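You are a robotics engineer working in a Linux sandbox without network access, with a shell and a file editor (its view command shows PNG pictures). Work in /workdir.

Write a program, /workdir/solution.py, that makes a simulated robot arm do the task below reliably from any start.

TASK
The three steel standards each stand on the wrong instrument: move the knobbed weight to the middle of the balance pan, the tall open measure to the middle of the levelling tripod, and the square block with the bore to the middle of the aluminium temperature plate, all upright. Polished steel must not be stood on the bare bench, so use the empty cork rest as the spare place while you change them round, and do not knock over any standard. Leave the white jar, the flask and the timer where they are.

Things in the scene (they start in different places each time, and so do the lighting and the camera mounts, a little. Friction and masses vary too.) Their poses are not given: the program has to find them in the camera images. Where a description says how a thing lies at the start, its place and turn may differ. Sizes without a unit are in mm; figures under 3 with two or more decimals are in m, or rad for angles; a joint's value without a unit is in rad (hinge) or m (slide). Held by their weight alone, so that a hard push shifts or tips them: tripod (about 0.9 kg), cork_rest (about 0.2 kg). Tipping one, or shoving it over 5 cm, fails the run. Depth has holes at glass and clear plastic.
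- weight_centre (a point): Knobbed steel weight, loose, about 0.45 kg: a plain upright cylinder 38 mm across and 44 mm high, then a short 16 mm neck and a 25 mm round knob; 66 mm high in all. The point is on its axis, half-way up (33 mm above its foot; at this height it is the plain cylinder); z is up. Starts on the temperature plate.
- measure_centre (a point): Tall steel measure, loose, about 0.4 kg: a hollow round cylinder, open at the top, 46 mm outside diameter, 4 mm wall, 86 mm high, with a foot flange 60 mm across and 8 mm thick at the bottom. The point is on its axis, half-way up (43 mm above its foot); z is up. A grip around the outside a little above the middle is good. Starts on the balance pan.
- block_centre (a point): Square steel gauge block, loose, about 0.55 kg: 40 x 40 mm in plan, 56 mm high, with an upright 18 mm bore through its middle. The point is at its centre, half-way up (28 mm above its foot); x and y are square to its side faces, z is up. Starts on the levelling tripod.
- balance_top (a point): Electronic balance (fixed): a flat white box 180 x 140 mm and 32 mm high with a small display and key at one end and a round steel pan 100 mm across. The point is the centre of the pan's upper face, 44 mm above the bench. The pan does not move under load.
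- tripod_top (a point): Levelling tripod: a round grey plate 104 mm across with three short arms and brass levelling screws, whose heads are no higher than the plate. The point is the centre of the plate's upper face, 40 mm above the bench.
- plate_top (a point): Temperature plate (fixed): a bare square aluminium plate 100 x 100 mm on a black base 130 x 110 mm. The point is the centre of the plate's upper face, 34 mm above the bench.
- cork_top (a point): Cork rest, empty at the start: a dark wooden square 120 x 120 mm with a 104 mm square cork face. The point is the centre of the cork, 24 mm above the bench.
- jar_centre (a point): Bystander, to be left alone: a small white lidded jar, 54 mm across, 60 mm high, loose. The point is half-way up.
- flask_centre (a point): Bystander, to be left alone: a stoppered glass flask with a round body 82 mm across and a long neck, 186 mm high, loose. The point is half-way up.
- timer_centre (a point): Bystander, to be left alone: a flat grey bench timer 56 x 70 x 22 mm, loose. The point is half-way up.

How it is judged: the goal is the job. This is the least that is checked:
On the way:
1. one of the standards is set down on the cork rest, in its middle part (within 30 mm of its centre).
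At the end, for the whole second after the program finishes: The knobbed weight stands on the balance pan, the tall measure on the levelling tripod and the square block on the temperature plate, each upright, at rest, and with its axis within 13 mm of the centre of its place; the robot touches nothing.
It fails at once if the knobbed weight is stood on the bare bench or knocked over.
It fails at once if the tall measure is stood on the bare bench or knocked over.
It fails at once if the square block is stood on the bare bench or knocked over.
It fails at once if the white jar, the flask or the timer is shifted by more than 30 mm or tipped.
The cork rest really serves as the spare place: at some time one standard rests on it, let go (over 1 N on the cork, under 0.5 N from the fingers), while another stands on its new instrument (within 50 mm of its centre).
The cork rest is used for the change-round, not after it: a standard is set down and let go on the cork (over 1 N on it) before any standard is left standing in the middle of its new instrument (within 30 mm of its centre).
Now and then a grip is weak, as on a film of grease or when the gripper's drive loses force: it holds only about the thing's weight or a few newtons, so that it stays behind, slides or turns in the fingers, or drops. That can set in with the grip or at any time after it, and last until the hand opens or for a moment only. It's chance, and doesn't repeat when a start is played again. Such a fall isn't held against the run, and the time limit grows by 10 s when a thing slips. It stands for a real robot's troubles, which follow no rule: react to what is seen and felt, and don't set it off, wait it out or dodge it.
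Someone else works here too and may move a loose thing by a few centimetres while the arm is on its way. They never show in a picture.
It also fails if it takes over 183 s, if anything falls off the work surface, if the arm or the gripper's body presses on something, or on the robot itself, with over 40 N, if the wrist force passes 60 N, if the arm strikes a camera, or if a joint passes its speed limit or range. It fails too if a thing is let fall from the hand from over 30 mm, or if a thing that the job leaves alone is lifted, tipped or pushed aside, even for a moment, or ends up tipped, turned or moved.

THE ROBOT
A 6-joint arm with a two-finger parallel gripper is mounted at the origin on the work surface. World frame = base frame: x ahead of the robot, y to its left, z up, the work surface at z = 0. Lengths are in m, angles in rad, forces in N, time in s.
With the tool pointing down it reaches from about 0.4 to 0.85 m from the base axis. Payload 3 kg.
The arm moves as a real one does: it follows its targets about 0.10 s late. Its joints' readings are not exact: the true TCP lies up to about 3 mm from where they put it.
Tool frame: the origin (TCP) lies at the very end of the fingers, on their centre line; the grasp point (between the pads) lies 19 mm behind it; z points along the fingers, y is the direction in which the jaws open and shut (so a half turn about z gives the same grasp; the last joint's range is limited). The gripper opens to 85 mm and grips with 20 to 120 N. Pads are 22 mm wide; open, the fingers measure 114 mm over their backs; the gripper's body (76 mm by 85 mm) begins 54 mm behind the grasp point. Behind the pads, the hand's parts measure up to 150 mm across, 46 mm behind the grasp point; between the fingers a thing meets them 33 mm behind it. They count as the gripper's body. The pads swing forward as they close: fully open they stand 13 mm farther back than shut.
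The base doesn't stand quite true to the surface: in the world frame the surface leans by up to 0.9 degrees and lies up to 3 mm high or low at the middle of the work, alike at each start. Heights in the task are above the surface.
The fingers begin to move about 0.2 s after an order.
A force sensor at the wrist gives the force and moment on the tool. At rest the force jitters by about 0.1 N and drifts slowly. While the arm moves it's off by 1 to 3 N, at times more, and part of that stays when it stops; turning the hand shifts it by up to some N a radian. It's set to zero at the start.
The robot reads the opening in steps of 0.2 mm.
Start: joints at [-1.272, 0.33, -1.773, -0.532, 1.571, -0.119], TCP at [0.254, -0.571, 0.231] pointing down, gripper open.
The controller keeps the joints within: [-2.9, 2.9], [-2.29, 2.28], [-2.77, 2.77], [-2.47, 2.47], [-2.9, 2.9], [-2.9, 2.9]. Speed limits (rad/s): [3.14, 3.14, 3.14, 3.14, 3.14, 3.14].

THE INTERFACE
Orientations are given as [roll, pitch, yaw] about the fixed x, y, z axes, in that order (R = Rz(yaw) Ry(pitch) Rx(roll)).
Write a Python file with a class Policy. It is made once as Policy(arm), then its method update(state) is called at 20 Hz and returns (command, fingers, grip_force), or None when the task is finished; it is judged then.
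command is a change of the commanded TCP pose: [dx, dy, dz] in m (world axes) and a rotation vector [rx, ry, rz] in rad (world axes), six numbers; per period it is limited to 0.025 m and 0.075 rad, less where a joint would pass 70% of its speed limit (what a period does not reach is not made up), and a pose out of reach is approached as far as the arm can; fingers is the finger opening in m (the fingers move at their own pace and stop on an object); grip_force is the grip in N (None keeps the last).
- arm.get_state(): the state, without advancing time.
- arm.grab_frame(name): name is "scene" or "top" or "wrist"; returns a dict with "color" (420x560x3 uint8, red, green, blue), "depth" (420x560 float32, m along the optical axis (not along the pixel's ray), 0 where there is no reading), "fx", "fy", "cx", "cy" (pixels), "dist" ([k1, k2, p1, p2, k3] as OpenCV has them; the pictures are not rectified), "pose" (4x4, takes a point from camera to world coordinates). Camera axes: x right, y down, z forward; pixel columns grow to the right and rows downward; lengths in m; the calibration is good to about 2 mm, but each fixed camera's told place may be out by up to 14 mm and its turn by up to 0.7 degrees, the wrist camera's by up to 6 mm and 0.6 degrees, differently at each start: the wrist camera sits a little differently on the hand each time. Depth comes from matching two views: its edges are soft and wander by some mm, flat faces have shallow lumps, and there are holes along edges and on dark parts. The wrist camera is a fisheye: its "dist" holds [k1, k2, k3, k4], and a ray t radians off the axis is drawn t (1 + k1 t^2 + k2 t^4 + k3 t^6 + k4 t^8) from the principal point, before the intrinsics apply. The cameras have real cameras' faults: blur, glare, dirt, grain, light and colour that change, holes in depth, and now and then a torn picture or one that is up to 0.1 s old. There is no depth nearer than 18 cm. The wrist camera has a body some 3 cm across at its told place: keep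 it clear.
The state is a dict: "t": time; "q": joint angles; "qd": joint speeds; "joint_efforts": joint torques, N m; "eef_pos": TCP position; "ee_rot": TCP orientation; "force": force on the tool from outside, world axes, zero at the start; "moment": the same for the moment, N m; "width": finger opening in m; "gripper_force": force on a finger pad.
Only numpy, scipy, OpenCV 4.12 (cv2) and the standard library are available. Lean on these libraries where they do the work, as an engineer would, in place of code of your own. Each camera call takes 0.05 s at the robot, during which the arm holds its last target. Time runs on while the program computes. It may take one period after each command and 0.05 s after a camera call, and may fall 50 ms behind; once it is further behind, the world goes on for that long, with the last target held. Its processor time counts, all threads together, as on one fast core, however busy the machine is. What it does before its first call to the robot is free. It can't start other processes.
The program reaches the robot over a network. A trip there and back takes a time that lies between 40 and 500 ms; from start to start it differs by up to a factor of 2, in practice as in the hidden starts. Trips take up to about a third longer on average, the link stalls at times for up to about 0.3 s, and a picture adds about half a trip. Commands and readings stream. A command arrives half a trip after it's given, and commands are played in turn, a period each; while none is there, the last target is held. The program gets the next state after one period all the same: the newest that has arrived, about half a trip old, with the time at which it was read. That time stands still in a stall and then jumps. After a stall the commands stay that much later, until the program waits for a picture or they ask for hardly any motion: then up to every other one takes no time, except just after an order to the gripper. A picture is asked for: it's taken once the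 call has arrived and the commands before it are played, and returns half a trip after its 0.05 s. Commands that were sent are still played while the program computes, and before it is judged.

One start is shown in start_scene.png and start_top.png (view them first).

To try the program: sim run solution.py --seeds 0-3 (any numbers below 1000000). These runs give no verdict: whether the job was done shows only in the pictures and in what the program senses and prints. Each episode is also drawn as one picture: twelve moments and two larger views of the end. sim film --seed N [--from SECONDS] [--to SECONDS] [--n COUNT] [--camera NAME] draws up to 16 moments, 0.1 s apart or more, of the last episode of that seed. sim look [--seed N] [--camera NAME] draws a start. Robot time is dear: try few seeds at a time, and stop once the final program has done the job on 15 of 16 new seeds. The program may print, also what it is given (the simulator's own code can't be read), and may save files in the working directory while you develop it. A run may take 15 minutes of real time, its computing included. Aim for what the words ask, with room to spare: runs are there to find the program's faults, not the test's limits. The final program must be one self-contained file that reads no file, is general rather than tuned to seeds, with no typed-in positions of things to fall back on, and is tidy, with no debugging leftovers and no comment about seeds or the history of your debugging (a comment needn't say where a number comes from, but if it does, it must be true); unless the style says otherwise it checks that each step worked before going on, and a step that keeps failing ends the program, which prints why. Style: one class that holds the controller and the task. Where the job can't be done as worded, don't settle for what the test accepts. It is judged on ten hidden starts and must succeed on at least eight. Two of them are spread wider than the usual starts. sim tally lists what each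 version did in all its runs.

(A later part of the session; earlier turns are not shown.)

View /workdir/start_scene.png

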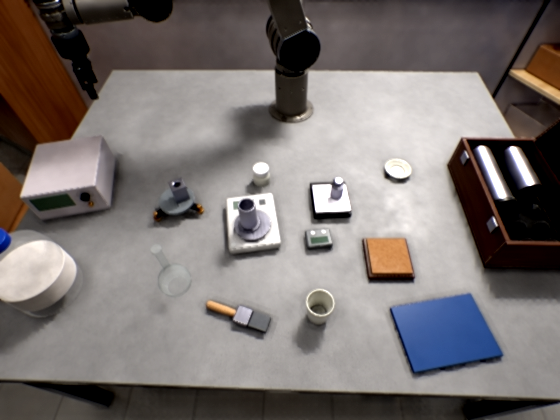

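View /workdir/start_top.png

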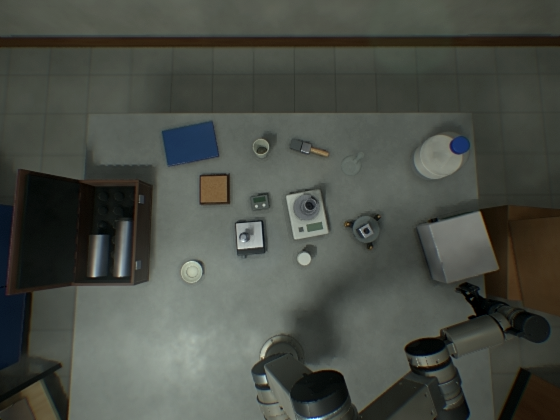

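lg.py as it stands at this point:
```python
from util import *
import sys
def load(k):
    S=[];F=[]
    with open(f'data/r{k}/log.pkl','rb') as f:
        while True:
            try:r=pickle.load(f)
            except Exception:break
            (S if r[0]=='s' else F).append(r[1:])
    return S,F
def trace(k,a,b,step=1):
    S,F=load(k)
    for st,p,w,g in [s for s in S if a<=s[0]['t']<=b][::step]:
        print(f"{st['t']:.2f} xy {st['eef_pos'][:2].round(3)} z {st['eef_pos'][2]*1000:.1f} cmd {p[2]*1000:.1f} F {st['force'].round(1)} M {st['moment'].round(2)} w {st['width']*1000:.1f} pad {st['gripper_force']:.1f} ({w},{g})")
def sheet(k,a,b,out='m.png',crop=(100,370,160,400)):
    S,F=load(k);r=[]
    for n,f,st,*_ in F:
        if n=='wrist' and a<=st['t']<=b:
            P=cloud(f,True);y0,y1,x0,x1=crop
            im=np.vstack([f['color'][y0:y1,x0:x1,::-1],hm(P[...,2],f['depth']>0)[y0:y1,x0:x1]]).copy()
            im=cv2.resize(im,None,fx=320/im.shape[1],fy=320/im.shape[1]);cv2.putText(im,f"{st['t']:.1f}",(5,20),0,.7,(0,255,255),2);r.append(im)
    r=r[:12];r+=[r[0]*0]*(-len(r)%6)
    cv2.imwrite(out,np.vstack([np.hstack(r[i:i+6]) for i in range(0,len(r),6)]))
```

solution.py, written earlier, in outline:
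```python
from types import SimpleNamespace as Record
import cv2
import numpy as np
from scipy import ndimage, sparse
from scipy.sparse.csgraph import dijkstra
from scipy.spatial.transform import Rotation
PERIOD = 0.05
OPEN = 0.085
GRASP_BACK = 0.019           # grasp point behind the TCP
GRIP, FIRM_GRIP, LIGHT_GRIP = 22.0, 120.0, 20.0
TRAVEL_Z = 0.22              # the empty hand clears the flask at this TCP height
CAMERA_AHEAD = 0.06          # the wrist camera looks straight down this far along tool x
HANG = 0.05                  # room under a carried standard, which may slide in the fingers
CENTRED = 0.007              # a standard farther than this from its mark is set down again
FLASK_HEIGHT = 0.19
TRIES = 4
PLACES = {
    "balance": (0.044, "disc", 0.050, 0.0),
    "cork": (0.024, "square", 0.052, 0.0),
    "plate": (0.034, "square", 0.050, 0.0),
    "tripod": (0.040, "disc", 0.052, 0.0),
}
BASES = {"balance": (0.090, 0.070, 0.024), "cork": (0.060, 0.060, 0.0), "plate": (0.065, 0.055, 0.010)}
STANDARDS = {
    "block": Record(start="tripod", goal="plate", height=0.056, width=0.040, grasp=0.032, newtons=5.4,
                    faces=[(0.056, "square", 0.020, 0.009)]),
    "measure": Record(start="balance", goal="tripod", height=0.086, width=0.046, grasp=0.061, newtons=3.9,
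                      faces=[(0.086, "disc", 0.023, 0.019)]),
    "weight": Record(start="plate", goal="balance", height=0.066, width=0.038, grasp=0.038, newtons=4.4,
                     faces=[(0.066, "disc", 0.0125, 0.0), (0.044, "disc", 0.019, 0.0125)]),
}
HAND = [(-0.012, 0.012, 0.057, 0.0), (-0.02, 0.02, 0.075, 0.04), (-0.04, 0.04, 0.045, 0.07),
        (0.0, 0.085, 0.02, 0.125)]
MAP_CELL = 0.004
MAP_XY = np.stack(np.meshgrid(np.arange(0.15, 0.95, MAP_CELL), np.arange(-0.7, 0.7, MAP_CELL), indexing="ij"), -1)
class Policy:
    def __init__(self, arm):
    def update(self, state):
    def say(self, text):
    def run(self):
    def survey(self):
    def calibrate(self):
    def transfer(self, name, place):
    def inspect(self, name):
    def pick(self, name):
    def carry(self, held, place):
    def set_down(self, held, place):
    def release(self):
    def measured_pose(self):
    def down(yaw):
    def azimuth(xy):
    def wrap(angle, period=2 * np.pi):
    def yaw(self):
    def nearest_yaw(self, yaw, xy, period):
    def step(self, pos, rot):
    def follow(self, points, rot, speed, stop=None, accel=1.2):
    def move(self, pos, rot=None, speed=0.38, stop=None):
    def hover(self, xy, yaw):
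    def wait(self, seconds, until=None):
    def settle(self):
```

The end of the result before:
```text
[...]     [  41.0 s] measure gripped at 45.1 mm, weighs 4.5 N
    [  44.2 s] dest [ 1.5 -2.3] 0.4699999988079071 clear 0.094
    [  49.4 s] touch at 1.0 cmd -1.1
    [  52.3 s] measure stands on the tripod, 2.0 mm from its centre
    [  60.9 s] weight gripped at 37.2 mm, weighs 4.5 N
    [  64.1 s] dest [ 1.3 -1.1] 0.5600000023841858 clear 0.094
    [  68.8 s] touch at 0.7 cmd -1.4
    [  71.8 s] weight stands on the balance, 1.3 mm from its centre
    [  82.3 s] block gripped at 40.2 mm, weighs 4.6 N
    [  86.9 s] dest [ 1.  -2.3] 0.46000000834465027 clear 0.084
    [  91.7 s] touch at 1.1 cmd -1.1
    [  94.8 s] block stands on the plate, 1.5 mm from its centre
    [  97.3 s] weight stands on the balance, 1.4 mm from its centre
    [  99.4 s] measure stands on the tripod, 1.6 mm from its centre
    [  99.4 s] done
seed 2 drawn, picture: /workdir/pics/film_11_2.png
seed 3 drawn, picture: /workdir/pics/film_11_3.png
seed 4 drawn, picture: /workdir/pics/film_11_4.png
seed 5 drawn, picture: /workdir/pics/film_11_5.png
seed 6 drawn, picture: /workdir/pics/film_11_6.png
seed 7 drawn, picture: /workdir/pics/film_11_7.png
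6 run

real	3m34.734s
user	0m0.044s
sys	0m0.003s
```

```bash
cd /workdir; python3 -c "
from lg import *
trace(4,16,19,2);print();trace(4,26.2,29,2);print();trace(2,62.8,65.8,2)
sheet(4,12,44)"; grep -A22 'seed 3: ' o.txt
```

View /workdir/m.png

```text
16.02 xy [0.468 0.309] z 57.6 cmd 57.2 F [-0.4 -0.7 -0.4] M [-0.01  0.   -0.  ] w 49.8 pad 0.0 (0.0,22.0)
16.14 xy [0.468 0.309] z 57.7 cmd 57.2 F [-0.4 -0.5  2. ] M [ 0.04 -0.09  0.01] w 39.8 pad 31.2 (0.0,22.0)
16.24 xy [0.468 0.309] z 57.7 cmd 57.2 F [-0.2 -0.1  1.8] M [ 0.12 -0.13  0.02] w 39.8 pad 31.2 (0.0,22.0)
16.33 xy [0.468 0.309] z 57.7 cmd 57.5 F [ 0.3 -0.3  0.6] M [ 0.1  -0.25  0.01] w 39.8 pad 31.0 (0.0,22.0)
16.70 xy [0.468 0.309] z 57.7 cmd 59.8 F [ 0.3 -0.2  0.6] M [ 0.1  -0.26  0.01] w 39.8 pad 31.0 (0.0,22.0)
16.79 xy [0.468 0.309] z 57.7 cmd 63.2 F [ 0.2 -0.2  0.6] M [ 0.1  -0.26  0.  ] w 39.8 pad 31.0 (0.0,22.0)
16.88 xy [0.468 0.309] z 57.7 cmd 66.6 F [ 0.2 -0.3  0.4] M [ 0.1  -0.26  0.  ] w 39.8 pad 31.0 (0.0,22.0)
17.00 xy [0.467 0.309] z 58.2 cmd 68.9 F [-0.3 -0.4 -5.1] M [ 0.02 -0.05  0.  ] w 39.8 pad 30.4 (0.0,22.0)
17.09 xy [0.467 0.309] z 61.4 cmd 69.2 F [-0.  -0.  -4.4] M [ 0.03 -0.06  0.01] w 39.8 pad 30.4 (0.0,22.0)
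17.19 xy [0.467 0.309] z 65.5 cmd 69.2 F [-0.3 -0.2 -3.9] M [ 0.    0.04 -0.01] w 39.6 pad 26.9 (0.0,22.0)
17.29 xy [0.467 0.309] z 68.0 cmd 69.2 F [-0.5 -0.6 -3.8] M [ 0.    0.05 -0.  ] w 39.6 pad 24.9 (0.0,22.0)
17.38 xy [0.467 0.309] z 68.7 cmd 69.2 F [-0.9 -0.6 -3.7] M [-0.01  0.05 -0.  ] w 39.6 pad 24.3 (0.0,22.0)
17.50 xy [0.467 0.309] z 68.9 cmd 69.2 F [-0.7 -0.  -3.7] M [0.08 0.01 0.01] w 39.6 pad 24.1 (0.0,22.0)
17.60 xy [0.467 0.308] z 69.0 cmd 70.1 F [-0.6  0.2 -3.7] M [0.09 0.02 0.01] w 39.6 pad 24.0 (0.0,22.0)
17.95 xy [0.467 0.308] z 69.1 cmd 76.2 F [-0.6  0.2 -3.8] M [0.09 0.01 0.01] w 39.6 pad 23.9 (0.0,22.0)
18.06 xy [0.467 0.308] z 69.2 cmd 85.9 F [-0.3  0.1 -4. ] M [ 0.08 -0.06  0.01] w 39.6 pad 23.8 (0.0,22.0)
18.16 xy [0.467 0.308] z 72.0 cmd 96.9 F [-0.4 -1.3 -3.8] M [-0.01  0.06 -0.01] w 39.6 pad 22.5 (0.0,22.0)
18.26 xy [0.468 0.309] z 79.8 cmd 106.7 F [-0.2 -0.3 -4.1] M [-0.01  0.07  0.01] w 39.6 pad 22.5 (0.0,22.0)
18.35 xy [0.468 0.309] z 89.4 cmd 112.8 F [-0.6 -0.1 -3.3] M [-0.02  0.08 -0.  ] w 39.4 pad 22.5 (0.0,22.0)
18.44 xy [0.468 0.309] z 98.7 cmd 113.7 F [-0.2  0.1 -3.2] M [ 0.03 -0.07  0.01] w 38.0 pad 21.8 (0.0,22.0)
18.53 xy [0.468 0.309] z 107.6 cmd 113.7 F [ 0.3 -0.4  0. ] M [-0.01  0.01 -0.  ] w 23.5 pad 0.0 (0.0,22.0)
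18.64 xy [0.468 0.309] z 113.6 cmd 113.7 F [-0.3 -0.2  0.1] M [-0.01 -0.01  0.  ] w 6.1 pad 0.0 (0.085,22.0)
18.75 xy [0.469 0.309] z 114.7 cmd 113.7 F [-0.7 -0.3 -0.9] M [-0.01  0.02  0.  ] w 0.0 pad 0.0 (0.085,22.0)
18.86 xy [0.47 0.31] z 115.9 cmd 113.7 F [-0.2  0.1 -0.4] M [ 0.01  0.01 -0.  ] w 0.0 pad 0.0 (0.085,22.0)
18.96 xy [0.47 0.31] z 116.1 cmd 113.7 F [-0.4  0.  -0.3] M [0.01 0.02 0.  ] w 0.6 pad 0.0 (0.085,22.0)

26.21 xy [0.465 0.308] z 57.7 cmd 57.2 F [-0.4 -0.3 -0.3] M [0.01 0.02 0.01] w 52.3 pad 0.0 (0.0,22.0)
26.31 xy [0.466 0.308] z 57.9 cmd 57.2 F [-2.6 -3.   6.3] M [-0.09 -0.06  0.01] w 39.8 pad 31.8 (0.0,22.0)
26.41 xy [0.466 0.308] z 57.9 cmd 57.2 F [ 0.  -0.2  3.2] M [ 0.08 -0.25  0.01] w 39.8 pad 31.2 (0.0,22.0)
26.52 xy [0.466 0.308] z 57.8 cmd 57.5 F [-0.5 -0.2  0.3] M [ 0.07 -0.17  0.01] w 39.8 pad 30.8 (0.0,22.0)
26.88 xy [0.466 0.308] z 57.8 cmd 59.8 F [ 0.4  0.1 -1.8] M [ 0.11 -0.24  0.01] w 39.8 pad 17.4 (0.0,22.0)
26.98 xy [0.466 0.308] z 57.8 cmd 63.2 F [ 0.3 -0.  -1.7] M [ 0.11 -0.24  0.01] w 39.8 pad 17.4 (0.0,22.0)
27.08 xy [0.466 0.308] z 57.8 cmd 66.6 F [ 0.3 -0.1 -1.8] M [ 0.1  -0.24  0.02] w 39.8 pad 17.4 (0.0,22.0)
27.18 xy [0.465 0.307] z 58.7 cmd 68.9 F [ 0.  -0.5 -2.8] M [ 0.06 -0.19 -0.  ] w 39.8 pad 17.4 (0.0,22.0)
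27.27 xy [0.465 0.307] z 62.0 cmd 69.2 F [-0.3  0.1 -2.1] M [ 0.08 -0.24  0.01] w 39.8 pad 17.3 (0.0,22.0)
27.38 xy [0.465 0.307] z 66.1 cmd 69.2 F [ 0.4 -0.  -1.4] M [ 0.07 -0.25  0.01] w 39.8 pad 14.9 (0.0,22.0)
27.48 xy [0.465 0.307] z 68.3 cmd 69.2 F [ 0.3 -0.1 -1.7] M [ 0.07 -0.25  0.01] w 39.8 pad 13.7 (0.0,22.0)
27.56 xy [0.465 0.307] z 68.8 cmd 69.2 F [ 0.2 -0.  -2. ] M [ 0.09 -0.24  0.01] w 39.8 pad 13.5 (0.0,22.0)
27.68 xy [0.465 0.307] z 68.9 cmd 69.2 F [ 0.2 -0.3 -2.2] M [ 0.07 -0.22 -0.01] w 39.8 pad 17.4 (0.0,22.0)
27.77 xy [0.465 0.307] z 69.0 cmd 69.0 F [ 0.2 -0.3 -2.3] M [ 0.07 -0.22 -0.  ] w 39.8 pad 17.4 (0.0,22.0)
28.12 xy [0.465 0.307] z 69.1 cmd 67.6 F [ 0.  -0.5 -2.3] M [ 0.07 -0.22  0.02] w 39.8 pad 17.4 (0.0,22.0)
28.23 xy [0.465 0.307] z 69.0 cmd 65.2 F [ 0.1 -0.4 -2.2] M [ 0.06 -0.2   0.  ] w 39.8 pad 17.4 (0.0,22.0)
28.30 xy [0.465 0.307] z 69.1 cmd 62.5 F [-0.  -0.3 -2.2] M [ 0.06 -0.21  0.  ] w 39.8 pad 17.4 (0.0,22.0)
28.43 xy [0.465 0.307] z 68.9 cmd 59.9 F [-2.1 -1.1  1.3] M [-0.1   0.25  0.01] w 39.8 pad 17.9 (0.0,22.0)
28.52 xy [0.466 0.308] z 67.3 cmd 58.0 F [-1.5 -0.4  1.6] M [-0.06  0.15 -0.01] w 39.8 pad 18.8 (0.0,22.0)
28.62 xy [0.466 0.308] z 64.1 cmd 57.2 F [-1.5 -0.7  1.3] M [-0.04  0.16 -0.01] w 39.8 pad 21.1 (0.0,22.0)
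28.72 xy [0.466 0.308] z 61.4 cmd 57.2 F [-1.8 -0.6  1.6] M [-0.05  0.18  0.01] w 39.8 pad 23.3 (0.085,22.0)
28.82 xy [0.466 0.308] z 59.0 cmd 57.2 F [-1.5 -0.3  1. ] M [-0.04  0.12 -0.01] w 39.8 pad 17.7 (0.085,22.0)
28.93 xy [0.466 0.308] z 58.3 cmd 57.2 F [-1.4 -0.7  1.1] M [-0.03  0.11  0.02] w 39.8 pad 17.4 (0.085,22.0)

62.83 xy [0.469 0.102] z 54.3 cmd 53.7 F [1.  0.2 0.4] M [ 0.02 -0.02  0.01] w 58.6 pad 0.0 (0.0,22.0)
62.91 xy [0.469 0.101] z 54.3 cmd 53.7 F [ 1.  -0.3  0.2] M [-0.   -0.02  0.02] w 46.1 pad 0.0 (0.0,22.0)
63.01 xy [0.469 0.101] z 54.4 cmd 53.7 F [-0.1  0.7  6. ] M [0.31 0.17 0.02] w 37.2 pad 22.4 (0.0,22.0)
63.12 xy [0.469 0.101] z 54.4 cmd 53.7 F [-0.   0.8  6.1] M [0.36 0.19 0.02] w 37.2 pad 22.4 (0.0,22.0)
63.23 xy [0.469 0.101] z 54.4 cmd 54.1 F [1.  1.3 2.4] M [0.39 0.02 0.01] w 37.2 pad 22.0 (0.0,22.0)
63.59 xy [0.469 0.101] z 54.4 cmd 56.3 F [0.7 1.  2.5] M [0.38 0.06 0.01] w 37.2 pad 22.0 (0.0,22.0)
63.67 xy [0.469 0.101] z 54.4 cmd 59.7 F [0.8 1.1 2.4] M [0.37 0.06 0.02] w 37.2 pad 22.0 (0.0,22.0)
63.77 xy [0.469 0.101] z 54.4 cmd 63.2 F [0.7 1.  2.4] M [0.37 0.05 0.01] w 37.2 pad 22.0 (0.0,22.0)
63.88 xy [0.468 0.101] z 55.4 cmd 65.4 F [ 1.2 -0.  -2.3] M [ 0.06 -0.07  0.01] w 37.2 pad 22.3 (0.0,22.0)
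63.97 xy [0.468 0.101] z 58.4 cmd 65.7 F [ 1.4 -0.3 -2.3] M [ 0.09 -0.07 -0.  ] w 37.0 pad 22.3 (0.0,22.0)
64.07 xy [0.468 0.101] z 62.2 cmd 65.7 F [ 0.7 -0.2 -2.6] M [ 0.06 -0.03  0.01] w 36.8 pad 22.3 (0.0,22.0)
64.18 xy [0.468 0.101] z 65.0 cmd 65.7 F [ 1.1 -0.7 -2.4] M [-0.01 -0.04  0.01] w 36.8 pad 22.3 (0.0,22.0)
64.29 xy [0.468 0.101] z 65.5 cmd 65.7 F [ 1.1 -0.6 -2.7] M [-0.02 -0.04  0.01] w 36.8 pad 22.3 (0.0,22.0)
64.39 xy [0.468 0.101] z 65.6 cmd 65.7 F [ 1.3 -0.6 -2.6] M [-0.02 -0.04  0.02] w 36.8 pad 22.3 (0.0,22.0)
64.49 xy [0.468 0.101] z 65.6 cmd 66.6 F [ 1.2 -0.7 -2.7] M [-0.02 -0.05  0.01] w 36.8 pad 22.3 (0.0,22.0)
64.85 xy [0.468 0.101] z 65.7 cmd 72.7 F [ 1.2 -0.7 -2.7] M [-0.03 -0.03  0.01] w 36.8 pad 22.3 (0.0,22.0)
64.95 xy [0.468 0.101] z 65.8 cmd 82.5 F [ 1.3 -0.5 -3.1] M [-0.02 -0.06  0.01] w 36.8 pad 22.3 (0.0,22.0)
65.04 xy [0.468 0.101] z 68.1 cmd 93.6 F [ 0.7 -1.  -3.2] M [-0.07 -0.04  0.01] w 36.7 pad 22.3 (0.0,22.0)
65.13 xy [0.469 0.101] z 74.2 cmd 103.4 F [ 0.7 -0.3 -2.8] M [ 0.01 -0.03  0.03] w 36.3 pad 22.2 (0.0,22.0)
65.22 xy [0.469 0.101] z 82.7 cmd 109.5 F [1.6 0.5 0.2] M [ 0.01 -0.05  0.01] w 30.2 pad 0.0 (0.0,22.0)
65.34 xy [0.469 0.101] z 93.1 cmd 110.4 F [ 0.9  0.7 -3.1] M [ 0.06 -0.04  0.01] w 23.1 pad 21.7 (0.0,22.0)
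65.43 xy [0.469 0.101] z 100.9 cmd 110.4 F [ 0.8  1.3 -1.7] M [ 0.23 -0.04  0.01] w 21.2 pad 20.9 (0.0,22.0)
65.55 xy [0.469 0.101] z 109.1 cmd 110.4 F [ 1.4 -0.3 -0.2] M [ 0.01 -0.04  0.01] w 2.4 pad 0.0 (0.085,22.0)
65.65 xy [0.469 0.101] z 111.1 cmd 110.4 F [ 1.   0.  -0.4] M [ 0.03 -0.02  0.02] w 0.0 pad 0.0 (0.085,22.0)
65.75 xy [0.47  0.097] z 111.8 cmd 110.4 F [ 0.6 -0.4  0.1] M [-0.02 -0.03 -0.  ] w 0.0 pad 0.0 (0.085,22.0)
seed 3: ran (119.74 s, 3.95 s of it while the program computed)
  peaks (forces smoothed over 0.04 s; joint_speed as a share of its limit): {'wrist_N': 19.34, 'joint_speed': 0.46}; upsets: ['cork_rest was moved 25 mm at 2.6 s']
  printed:
    LOG 4
    [   9.1 s] wrist camera corrected by [0.6 1.5 2.8] mm
    [  11.0 s] block [(0.0, 0.02), (0.04, 0.75)] moved [-1.8  5.4]
    [  13.1 s] block [(0.0, 0.12), (0.04, 0.68)] moved [1.  0.6]
    [  17.6 s] block gripped at 39.8 mm, weighs 3.7 N
    [  18.6 s] the block fell from the hand
    [  21.2 s] block [(0.0, 0.02), (0.04, 0.75)] moved [-3.9 -1.6]
    [  23.3 s] block [(0.0, 0.13), (0.04, 0.67)] moved [1.3 0.6]
    [  27.8 s] block gripped at 39.8 mm, weighs 2.0 N
    [  27.8 s] the block stayed behind
    [  31.2 s] block [(0.0, 0.01), (0.04, 0.75)] moved [ 0. -0.]
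    [  33.2 s] block [(0.0, 0.14), (0.04, 0.68)] moved [1.3 0.5]
    [  37.8 s] block gripped at 39.8 mm, weighs 6.2 N
    [  44.2 s] dest [-14.4  14.9] 0.41999998688697815 clear 0.099
    [  50.2 s] touch at 0.8 cmd -0.9
    [  53.4 s] block [(0.0, 0.0), (0.024, 0.74)] moved [0.7 1. ]
    [  53.4 s] block stands on the cork, 1.3 mm from its centre
    [  55.6 s] measure [(0.0, 0.03), (0.044, 0.52)] moved [-2.6 -4.5]
    [  57.4 s] measure [(0.0, 0.21), (0.044, 0.53)] moved [ 0.  -1.5]
    [  61.8 s] measure gripped at 46.3 mm, weighs 3.5 N
```

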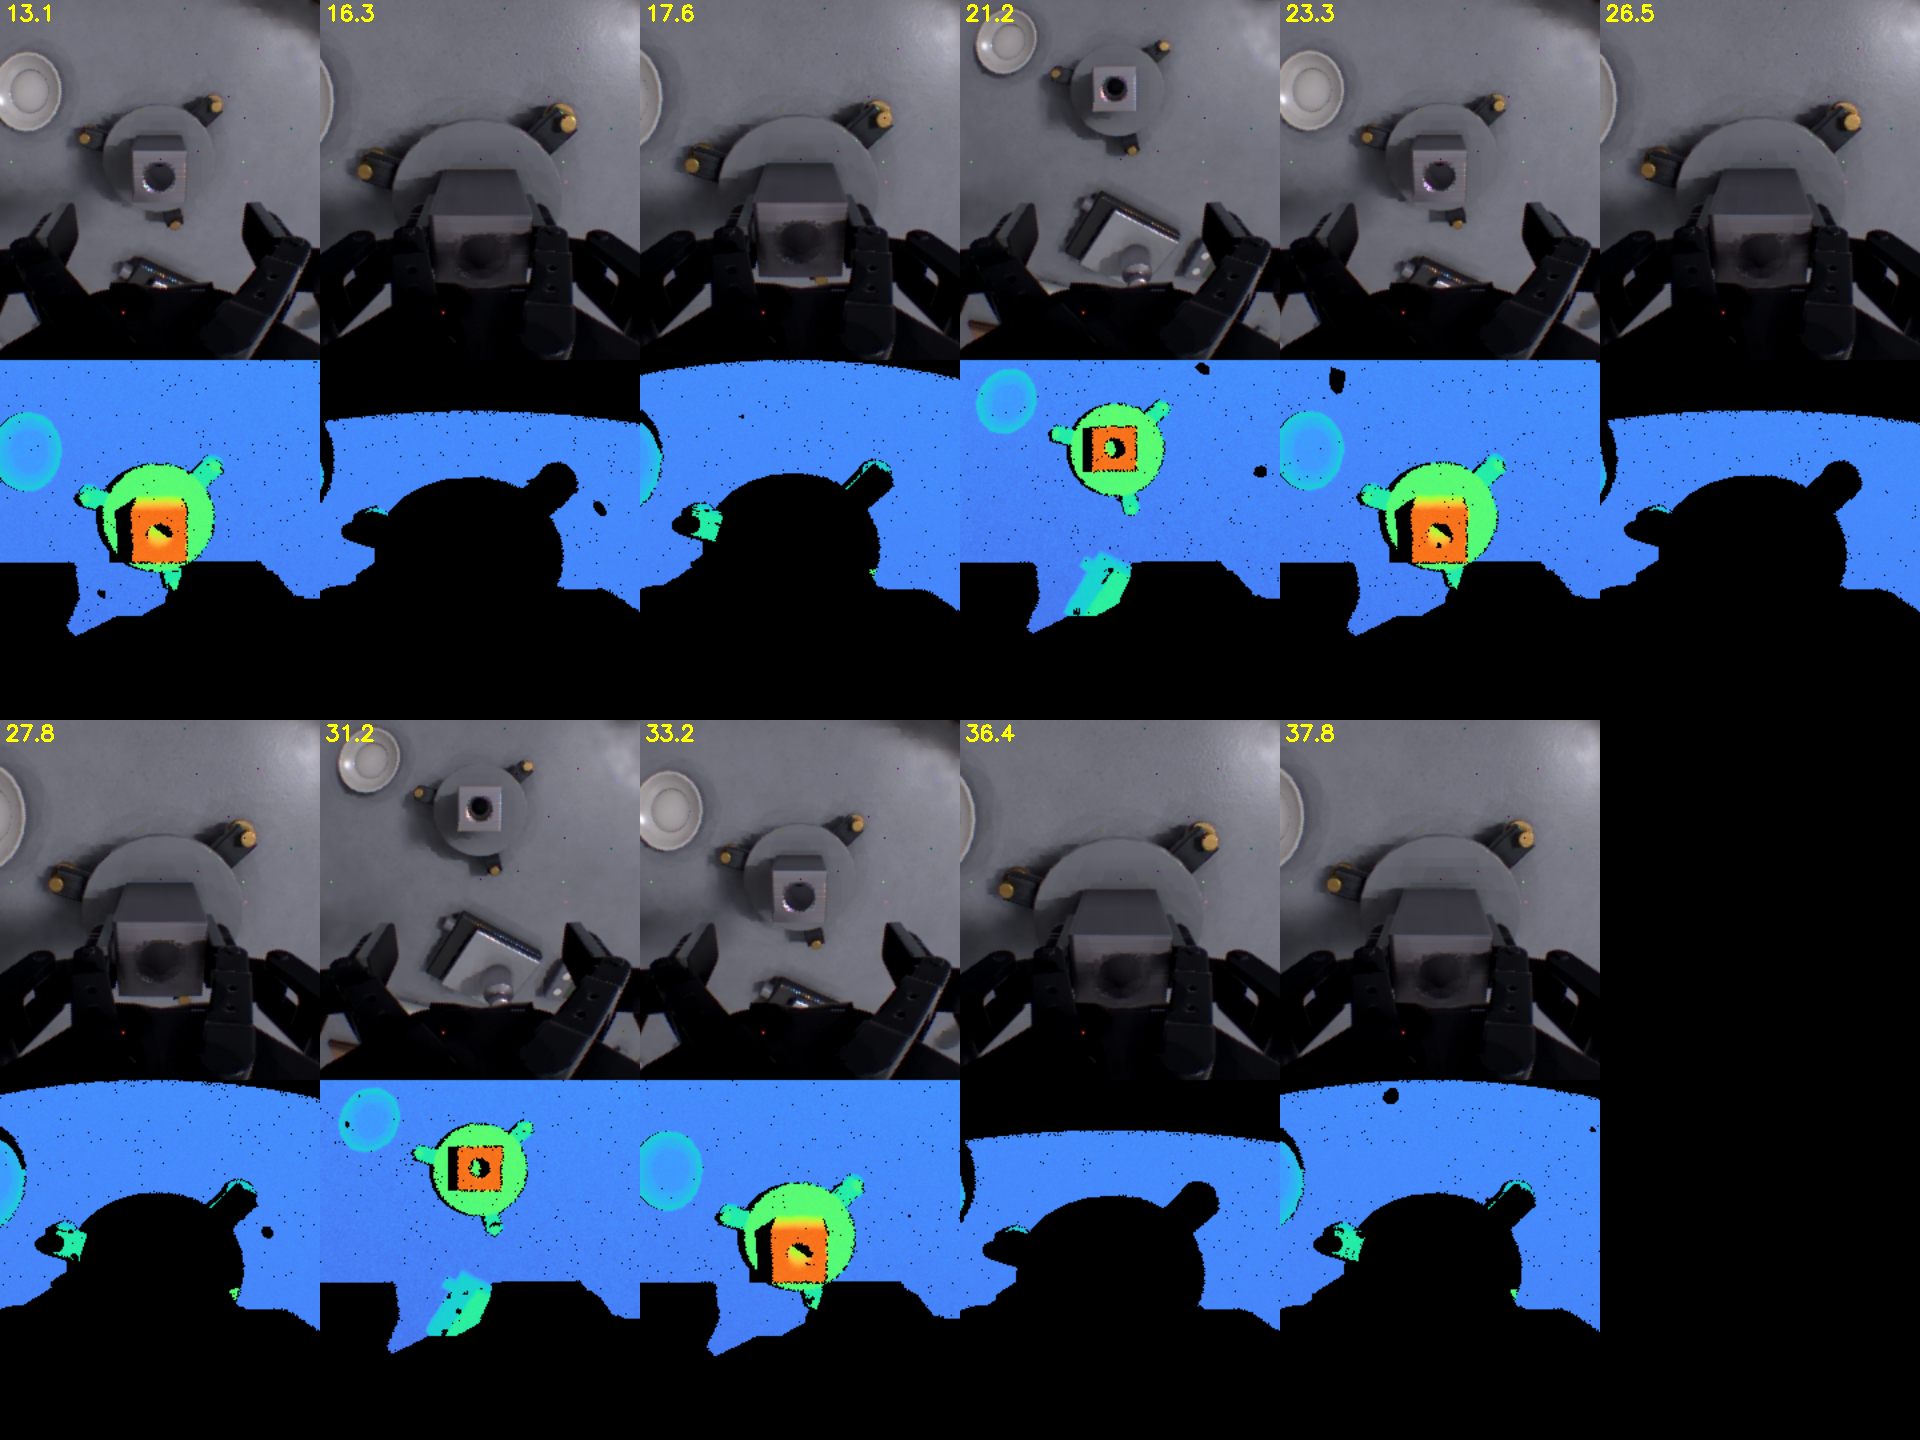

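```bash
cd /workdir; cat > inj.py <<'E'

_Q = Policy
class Policy(_Q):
    dropped = ()
    def follow(s, points, rot, speed, stop=None, accel=1.2):
        g = super().follow(points, rot, speed, stop, accel)
        name = getattr(s,'_held',None)
        if accel==0.6 and name and name not in s.dropped:
            s.dropped += (name,)
            mid = np.array(points[int(len(points)*.5)][:2])
            while True:
                try: c=next(g)
                except StopIteration as e: return e.value
                if mid is not None and np.linalg.norm(s.pos[:2]-mid)<.03: mid=None; n=0; s.say('INJECT')
                if mid is None:
                    n+=1; s.fingers = STANDARDS[name].width+.008 if n<6 else 0.0
                yield c
        return (yield from g)
    def carry(s, held, place):
        s._held=held.name
        return (yield from super().carry(held, place))
    def set_down(s, held, place):
        yield from super().set_down(held, place)
        if held.name=='block':
            for _ in range(50):
                if s.state['force'][2]>40: break
                yield s.step(s.pos-[0,0,.00015],s.rot)
            s.say(f"PUSH {s.state['force']} {s.state['gripper_force']}")
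E
cat solution.py tail.py inj.py > dev.py; sim run dev.py --seeds 8-9
```

```bash
cd /workdir; cat > sl.py <<'E'
from lg import *
def edges(c):
    g=np.log(cv2.GaussianBlur(cv2.cvtColor(cv2.medianBlur(c,3),cv2.COLOR_RGB2GRAY).astype(np.float32),(0,0),1.0)+10)
    return cv2.Sobel(g,cv2.CV_32F,0,1)
for k in range(7):
    S,F=load(k);W=[f for f in F if f[0]=='wrist']
    for a,b in zip(W,W[1:]):
        if a[2]['width']<.05 and b[2]['width']<.05 and b[2]['t']-a[2]['t']<2:
            A,B=edges(a[1]['color']),edges(b[1]['color'])
            r=cv2.matchTemplate(B[225:325,262:296],A[250:320,264:294],cv2.TM_CCOEFF_NORMED).max(1)
            print(k,round(a[2]['t'],1),round(a[2]['width']*1000),25-r.argmax(),r.max().round(2),r[24:27].max().round(2))
E
python3 sl.py
```

```text
seed 8: ran (82.02 s, 2.19 s of it while the program computed)
  peaks (forces smoothed over 0.04 s; joint_speed as a share of its limit): {'wrist_N': 53.88, 'joint_speed': 0.46}; upsets: ['cork_rest was moved 16 mm at 38.4 s']
  printed:
    LOG 8
    [   8.2 s] wrist camera corrected by [2.2 1.6 5.3] mm
    [  10.6 s] block [(0.0, 0.02), (0.04, 0.74)] moved [-5.4 -1.1]
    [  12.7 s] block [(0.0, 0.13), (0.04, 0.68)] moved [0.4 0.6]
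    [  17.1 s] block gripped at 39.8 mm, weighs 5.6 N
    [  20.9 s] INJECT
    [  21.9 s] the block fell from the hand
    [  24.6 s] block [(0.0, 0.47), (0.034, 0.0)] moved [42.8 90.1]
    [  27.1 s] block [(0.0, 0.74)] moved [0.9 6.7]
    [  27.1 s] the block is not where it was seen
    [  29.8 s] block [(0.0, 0.72)] moved [0.3 0.3]
    [  34.5 s] block gripped at 39.8 mm, weighs 5.4 N
    [  39.1 s] dest [11.5 10.3] 0.6100000143051147 clear 0.152
    [  45.6 s] touch at 0.7 cmd -0.9
    [  47.8 s] PUSH [-7.92512041 10.10379236 40.95948712] 28.004771769046783
    [  50.9 s] block [(0.0, 0.01), (0.024, 0.76)] moved [1.2 1.2]
    [  50.9 s] block stands on the cork, 1.3 mm from its centre
    [  53.7 s] measure [(0.0, 0.04), (0.044, 0.49)] moved [-1.7 -0.4]
    [  55.4 s] measure [(0.0, 0.22), (0.044, 0.54)] moved [ 1.  -1.5]
    [  59.8 s] measure gripped at 45.3 mm, weighs 3.8 N
    [  61.3 s] INJECT
    [  62.6 s] dest [5.1 0.7] 0.6499999761581421 clear 0.094
    [  69.4 s] touch at -6.0 cmd -8.1
    [  72.4 s] measure [(0.0, 0.0), (0.04, 0.0)] moved [-141.9 -141.9]
    [  74.0 s] measure [(0.0, 0.0), (0.04, 0.0)] moved [-141.9 -141.9]
    [  76.3 s] measure [(0.0, 0.0), (0.04, 0.0)] moved [-141.9 -141.9]
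    [  80.4 s] measure [(0.0, 0.0), (0.04, 0.0)] moved [-141.9 -141.9]
    [  80.4 s] giving up: the measure cannot be seen standing upright
seed 9: ran (65.31 s, 2.23 s of it while the program computed)
  peaks (forces smoothed over 0.04 s; joint_speed as a share of its limit): {'wrist_N': 53.02, 'joint_speed': 0.49}; upsets: ['cork_rest was moved 22 mm at 18.9 s']
  printed:
    LOG 7
    [   8.4 s] wrist camera corrected by [-0.7 -2.   3.5] mm
    [  10.8 s] block [(0.0, 0.03), (0.04, 0.74)] moved [-0.8 -9.9]
    [  12.9 s] block [(0.0, 0.12), (0.04, 0.71)] moved [ 1.5 -0.3]
    [  17.3 s] block gripped at 39.8 mm, weighs 6.4 N
    [  18.7 s] INJECT
    [  19.5 s] the block fell from the hand
    [  22.3 s] block [(0.0, 0.74), (0.024, 0.0)] moved [-38.5  63.6]
    [  24.9 s] block [(0.0, 0.72), (0.024, 0.0)] moved [-0.7 -1.2]
    [  29.5 s] block gripped at 40.2 mm, weighs 6.4 N
    [  32.1 s] dest [-21.2 -12.9] 0.47999998927116394 clear 0.077
    [  37.7 s] touch at 1.2 cmd -0.9
    [  39.4 s] PUSH [-12.06911212   2.63237199  42.64146737] 27.303138077259064
    [  42.1 s] block [(0.0, 0.02), (0.024, 0.75)] moved [1.8 1.3]
    [  42.1 s] block stands on the cork, 0.3 mm from its centre
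    [  44.3 s] measure [(0.0, 0.05), (0.044, 0.55)] moved [10.1  2.8]
    [  45.9 s] measure [(0.0, 0.21), (0.044, 0.57)] moved [ 0.1 -1.6]
    [  50.4 s] measure gripped at 45.9 mm, weighs 3.4 N
    [  52.6 s] INJECT
    [  53.5 s] the measure fell from the hand
    [  55.8 s] measure [(0.0, 0.0)] moved [-141.9 -141.9]
    [  57.2 s] measure [(0.0, 0.0)] moved [-141.9 -141.9]
    [  59.6 s] measure [(0.0, 0.0)] moved [-141.9 -141.9]
    [  63.7 s] measure [(0.0, 0.0)] moved [-141.9 -141.9]
    [  63.7 s] giving up: the measure cannot be seen standing upright
seed 8 drawn, picture: /workdir/pics/film_13_8.png
seed 9 drawn, picture: /workdir/pics/film_13_9.png
2 run
```

```text
0 18.1 40 0 1.0 1.0
0 42.0 45 0 0.99 0.99
0 62.0 37 0 0.98 0.98
0 84.0 40 0 1.0 1.0
1 17.7 40 0 1.0 1.0
1 38.5 46 0 0.99 0.99
1 59.5 37 0 0.98 0.98
1 80.2 40 0 0.99 0.99
2 16.6 40 0 0.99 0.99
2 40.0 45 0 0.99 0.99
2 63.2 37 0 0.56 0.56
2 73.6 37 0 0.98 0.98
2 94.2 40 0 0.98 0.98
3 16.7 40 0 1.0 1.0
3 38.5 46 0 0.99 0.99
3 59.0 37 0 0.85 0.85
3 77.8 40 0 1.0 1.0
4 16.3 40 1 0.61 0.61
4 26.5 40 1 0.62 0.62
4 36.4 40 0 1.0 1.0
4 60.5 46 0 1.0 1.0
4 80.5 37 0 0.84 0.84
4 100.0 40 0 1.0 1.0
5 16.4 40 0 0.99 0.99
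5 39.2 46 0 0.99 0.99
5 58.8 37 0 0.99 0.99
5 78.8 40 0 0.99 0.99
6 16.3 40 0 1.0 1.0
6 39.7 45 0 1.0 1.0
6 59.6 37 0 0.92 0.92
6 81.0 40 0 1.0 1.0
```

```bash
cd /workdir; python3 -c "
from lg import *
trace(8,61.2,63.2,2);trace(7,52.4,54,2)
S,F=load(8);S2,F2=load(7)
r=[]
for FF,ts in((F,(24.6,62.6,72.4)),(F2,(22.3,55.8,63.7))):
  q=[]
  for t in ts:
    f=min(FF,key=lambda f:abs(f[2]['t']-t))[1];q.append(f['color'][...,::-1])
  r.append(np.hstack(q))
cv2.imwrite('m.png',np.vstack(r))"; sim film --seed 9 --from 52.5 --to 56 --n 16 --camera scene
```

View /workdir/m.png

```text
61.23 xy [0.476 0.054] z 142.3 cmd 139.6 F [ 0.6 -1.  -4.6] M [-0.06  0.01 -0.02] w 45.3 pad 23.1 (0.0,22.0)
61.33 xy [0.476 0.069] z 143.3 cmd 139.6 F [ 0.6 -1.1 -3.8] M [-0.03 -0.01 -0.  ] w 45.3 pad 23.2 (0.054,22.0)
61.42 xy [0.476 0.087] z 143.4 cmd 139.6 F [ 0.9 -0.3 -3. ] M [-0.02 -0.   -0.01] w 45.3 pad 23.2 (0.054,22.0)
61.52 xy [0.477 0.107] z 143.4 cmd 139.6 F [ 0.8  0.2 -3.8] M [-0.02  0.   -0.  ] w 45.3 pad 23.2 (0.0,22.0)
61.62 xy [0.477 0.129] z 143.5 cmd 139.6 F [-0.5 -0.7 -4.1] M [-0.    0.02 -0.02] w 45.3 pad 23.2 (0.0,22.0)
61.73 xy [0.478 0.154] z 143.5 cmd 139.6 F [ 0.3 -0.2 -3.4] M [-0.04  0.05 -0.02] w 45.9 pad 7.1 (0.0,22.0)
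61.83 xy [0.481 0.175] z 144.1 cmd 139.6 F [ 1.   0.1 -0.2] M [ 0.02  0.03 -0.01] w 53.9 pad 0.0 (0.0,22.0)
61.92 xy [0.486 0.197] z 144.2 cmd 139.6 F [ 0.2 -1.  -0.5] M [ 0.02  0.01 -0.01] w 53.9 pad 0.0 (0.0,22.0)
62.02 xy [0.493 0.216] z 144.4 cmd 139.6 F [ 0.2  0.1 -0. ] M [ 0.01  0.02 -0.01] w 48.2 pad 0.0 (0.0,22.0)
62.12 xy [0.501 0.233] z 144.5 cmd 139.6 F [ 1.  -0.2 -0.4] M [ 0.02 -0.   -0.01] w 33.3 pad 0.0 (0.0,22.0)
62.21 xy [0.506 0.245] z 144.5 cmd 139.6 F [1.2 0.4 0.1] M [ 0.02  0.01 -0.01] w 20.8 pad 0.0 (0.0,22.0)
62.33 xy [0.513 0.258] z 144.5 cmd 139.6 F [ 0.3  0.9 -0.4] M [ 0.03 -0.01 -0.02] w 3.1 pad 0.0 (0.0,22.0)
62.42 xy [0.515 0.265] z 143.3 cmd 139.6 F [ 0.6 -0.  -0.1] M [ 0.04  0.   -0.02] w 0.0 pad 0.0 (0.0,22.0)
62.53 xy [0.516 0.268] z 141.9 cmd 139.6 F [1.2 0.  0.1] M [ 0.02  0.01 -0.02] w 0.0 pad 0.0 (0.0,22.0)
62.62 xy [0.516 0.268] z 141.2 cmd 139.6 F [ 1.4  0.1 -0.1] M [ 0.02  0.01 -0.02] w 0.0 pad 0.0 (0.0,22.0)
62.98 xy [0.515 0.268] z 140.3 cmd 139.6 F [ 1.1 -0.2  0. ] M [ 0.01  0.   -0.02] w 0.0 pad 0.0 (0.0,22.0)
63.09 xy [0.516 0.269] z 140.1 cmd 138.8 F [ 0.7 -0.3 -0.2] M [-0.01  0.03 -0.01] w 0.0 pad 0.0 (0.0,22.0)
63.19 xy [0.518 0.269] z 140.3 cmd 135.5 F [ 1.  -0.   0.1] M [ 0.01  0.   -0.01] w 0.0 pad 0.0 (0.0,22.0)
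52.41 xy [ 0.546 -0.157] z 141.1 cmd 140.4 F [ 0.1 -0.4 -3.5] M [-0.    0.    0.02] w 45.9 pad 23.0 (0.0,22.0)
52.52 xy [ 0.554 -0.131] z 142.1 cmd 140.4 F [-0.7 -0.1 -4. ] M [ 0.01  0.03 -0.01] w 45.9 pad 23.1 (0.0,22.0)
52.62 xy [ 0.564 -0.108] z 144.5 cmd 140.4 F [ 0.3 -0.1 -3.5] M [-0.01 -0.06  0.01] w 45.9 pad 23.1 (0.054,22.0)
52.72 xy [ 0.572 -0.082] z 144.5 cmd 140.4 F [-0.  -1.1 -3.4] M [ 0.   -0.02  0.  ] w 45.9 pad 23.1 (0.054,22.0)
52.82 xy [ 0.577 -0.056] z 144.5 cmd 140.4 F [ 0.9  0.7 -3.8] M [ 0.   -0.03  0.01] w 45.9 pad 23.1 (0.054,22.0)
52.92 xy [ 0.58  -0.029] z 144.6 cmd 140.4 F [-0.9  0.3 -3.4] M [-0.   -0.02  0.  ] w 45.9 pad 23.1 (0.0,22.0)
53.01 xy [ 0.581 -0.003] z 144.8 cmd 140.4 F [ 0.2 -0.3 -1.3] M [-0.01 -0.01  0.01] w 53.3 pad 0.0 (0.0,22.0)
53.11 xy [0.581 0.024] z 145.4 cmd 140.4 F [-0.   0.3  0. ] M [-0. -0. -0.] w 53.9 pad 0.0 (0.0,22.0)
53.22 xy [0.579 0.054] z 145.7 cmd 140.4 F [-0.7  0.3 -1.3] M [-0.   -0.01  0.01] w 51.5 pad 0.0 (0.0,22.0)
53.32 xy [0.576 0.08 ] z 145.8 cmd 140.4 F [ 0.6  0.4 -1.4] M [ 0. -0.  0.] w 37.0 pad 0.0 (0.0,22.0)
53.42 xy [0.567 0.105] z 142.6 cmd 140.4 F [ 0.5  0.1 -1.5] M [ 0.01 -0.01  0.01] w 22.0 pad 0.0 (0.0,22.0)
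53.52 xy [0.555 0.128] z 141.5 cmd 140.4 F [-0.3  0.6 -1.8] M [ 0.01 -0.03  0.01] w 7.1 pad 0.0 (0.085,22.0)
53.62 xy [0.542 0.149] z 141.5 cmd 140.4 F [-0.3  0.6 -1.3] M [ 0.03 -0.01  0.01] w 0.0 pad 0.0 (0.085,22.0)
53.72 xy [0.529 0.166] z 141.6 cmd 140.4 F [-1.8  2.  -1.1] M [ 0.11  0.11 -0.  ] w 0.0 pad 0.0 (0.085,22.0)
53.82 xy [0.526 0.17 ] z 141.5 cmd 140.4 F [-0.4  0.6 -0.3] M [0.01 0.02 0.  ] w 0.0 pad 0.0 (0.085,22.0)
53.92 xy [0.526 0.17 ] z 141.3 cmd 140.4 F [-0.2  0.2 -0.5] M [0.01 0.   0.  ] w 9.6 pad 0.0 (0.085,22.0)
picture: /workdir/pics/part_0_9.png
```

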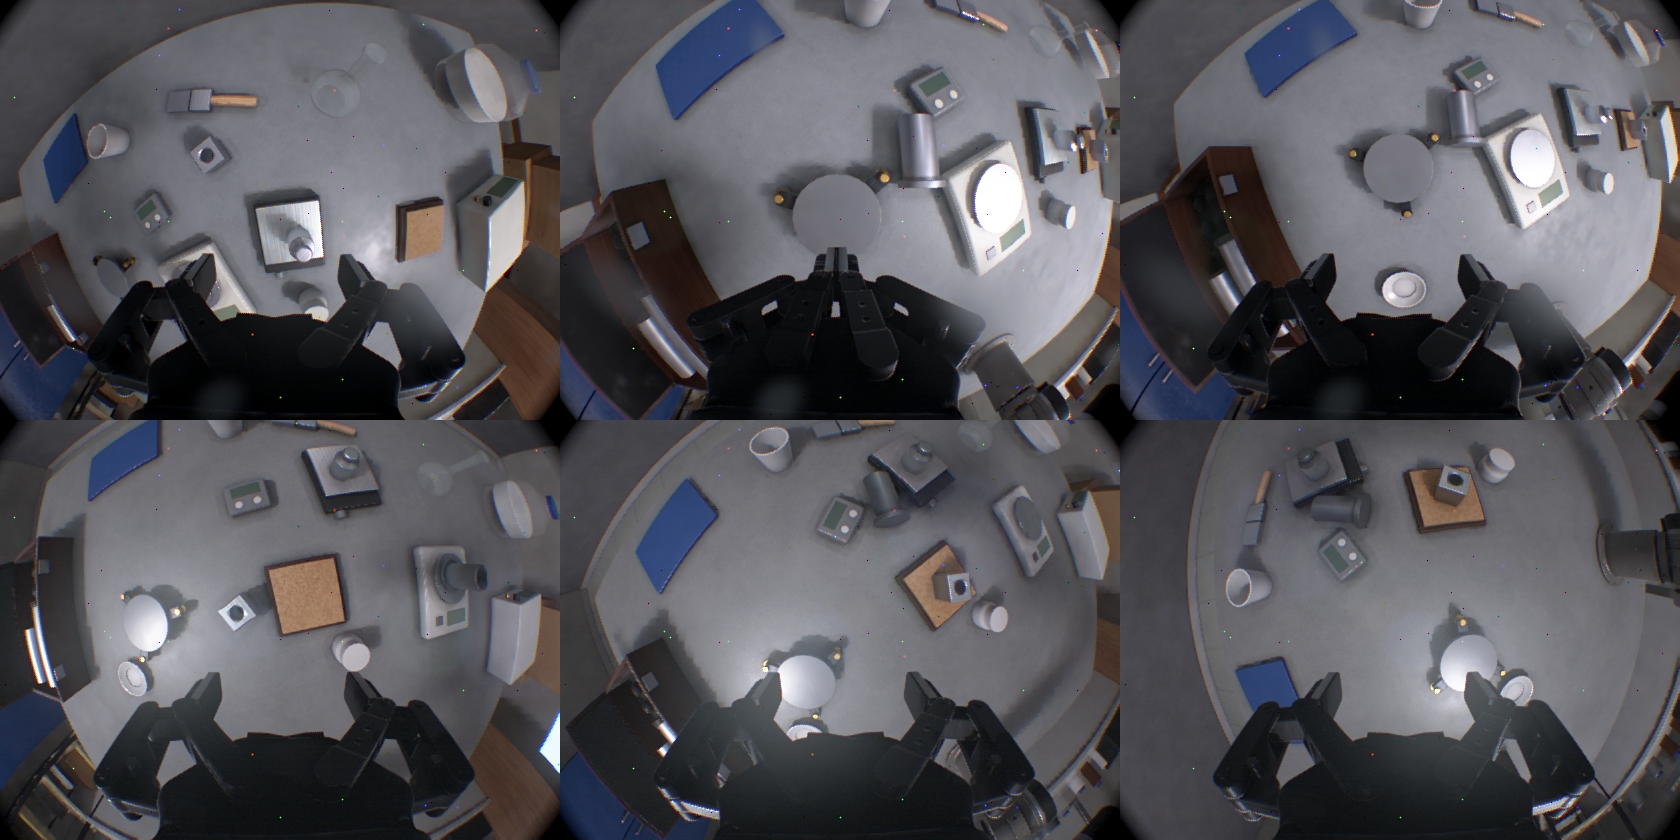

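```bash
cd /workdir; cat > inj2.py <<'E'

_Q = Policy
class Policy(_Q):
    def run(s):
        s.pos,s.rot=s.measured_pose()
        yield from s.move([.55,-.1,.40],s.down(0))
        for v in ([.6,0,0],[0,.6,0],[0,-.6,0],[-.9,.3,0]):
            yield from s.move(s.pos,Rotation.from_rotvec(v)*s.down(0)); yield from s.settle()
E
cat solution.py tail.py inj2.py > dev.py; sim run dev.py --seeds 1-1; cat > fk.py <<'E'
from lg import *
from scipy.optimize import least_squares
S=load(9)[0][::3]+load(0)[0][::30]
q=np.array([s[0]['q'] for s in S]);p=np.array([s[0]['eef_pos'] for s in S]);R=Rot.from_euler('xyz',[s[0]['ee_rot'] for s in S])
z=R.apply([0,0,1]);e=np.c_[np.cos(q[:,0]),np.sin(q[:,0]),0*q[:,0]];y=np.c_[-e[:,1],e[:,0],0*q[:,0]];Z=np.array([0,0,1.])
d=lambda a:np.sin(a)[:,None]*e+np.cos(a)[:,None]*Z
u=d(q[:,1]-q[:,2]+q[:,3])
A=np.stack([Z+0*e,d(q[:,1]),d(q[:,1]-q[:,2]),u,y,z],-1).reshape(-1,6)
c=np.linalg.lstsq(A,p.ravel(),rcond=None)[0];print(c,np.abs(A@c-p.ravel()).max())
u2=np.cross(z,y);u2/=np.linalg.norm(u2,axis=1)[:,None];print((u*u2).sum(1).min(),(u*u2).sum(1).max())
ul=R.inv().apply(u);print(np.abs(np.arctan2(-ul[:,1],ul[:,0])-q[:,5]).max())
E
python3 fk.py
cat > sil.py <<'E'
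from lg import *
from solution import STANDARDS
for k in range(7):
    S,F=load(k)
    for n,f,st,pos,rot,sh in F:
        if n=='wrist' and st['width']<.05 and st['eef_pos'][2]>.095:
            nm='weight' if st['width']<.0385 else 'block' if st['width']<.042 else 'measure'
            sp=STANDARDS[nm];r={'weight':.019,'block':.02,'measure':.03}[nm]
            cam=rot.inv().apply(f['pose'][:3,3]+rot.apply(sh)-st['eef_pos']);Rc=rot.inv().as_matrix()@f['pose'][:3,:3]
            s=np.arange(-.02,.06,.001);foot=sp.grasp-.019
            P=np.stack(np.broadcast_arrays(r,np.linspace(-.004,.004,5)[None],foot+s[:,None]),-1)
            L=((P-cam)@Rc).reshape(-1,1,3);K=np.array([[f['fx'],0,f['cx']],[0,f['fy'],f['cy']],[0,0,1]])
            px=cv2.fisheye.distortPoints(L[...,:2]/L[...,2:],K,f['dist']).reshape(len(s),5,2).astype(np.float32)
            D=cv2.remap(f['depth'],px,None,cv2.INTER_NEAREST)
            free=(D>L[:,0,2].reshape(len(s),5)+.004).mean(1)>.5
            print(k,nm,round(s[free.argmax()]*1000),''.join('.#'[int(not a)] for a in free))
E
python3 sil.py
```

```text
seed 1: ran (10.49 s)
  peaks (forces smoothed over 0.04 s; joint_speed as a share of its limit): {'wrist_N': 1.09, 'joint_speed': 0.7}
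  printed:
    LOG 9
    [   9.0 s] done
seed 1 drawn, picture: /workdir/pics/film_14_1.png
1 run
[0.27552 0.3619  0.31484 0.23202 0.07419 0.2269 ] 4.718447854656915e-16
0.9999999999999998 1.0000000000000002
2.97761815204467e-13
0 block -1 ###################............................................................#
0 measure -20 ...........###...............###################################################
0 measure -20 ..............####.......................................................#######
0 weight -1 ###################...............................................##############
0 block 1 #####################.............................................##############
1 block -4 ################.##.............................................................
1 measure -20 .............................###################################################
1 measure -20 .........................................................................#######
1 weight -4 ################...................................................#############
1 block 2 ######################..............................................############
2 block 1 #####################...........................................................
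2 measure -20 .............................###################################################
2 measure -20 ........................................................................########
2 weight -2 ##################..................................................############
2 block -1 ###################................................................#############
3 block 0 ####################............................................................
3 measure -20 ..........##...#............####################################################
3 measure -20 ................####....................................................########
3 weight -2 ##################..................................................############
3 block -2 ##################.................................................#############
4 block -3 #################...............................................................
4 measure -12 ########.....##..............###################################################
4 measure -13 #######....########.....................................................########
4 weight 0 ####################...............................................#############
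4 block 1 #####################..............................................#############
5 block 0 ####################............................................................
5 measure -2 ##################...........###################################################
5 measure -7 #############...#...#...................................................########
5 weight -2 ##################.................................................#############
5 block 0 ####################...............................................#############
6 block 3 #######################.........................................................
6 measure -1 ###################..........###################################################
6 measure -10 ##########...####.......................................................########
6 weight -4 ################....................................................############
6 block 2 ######################.............................................#############
```

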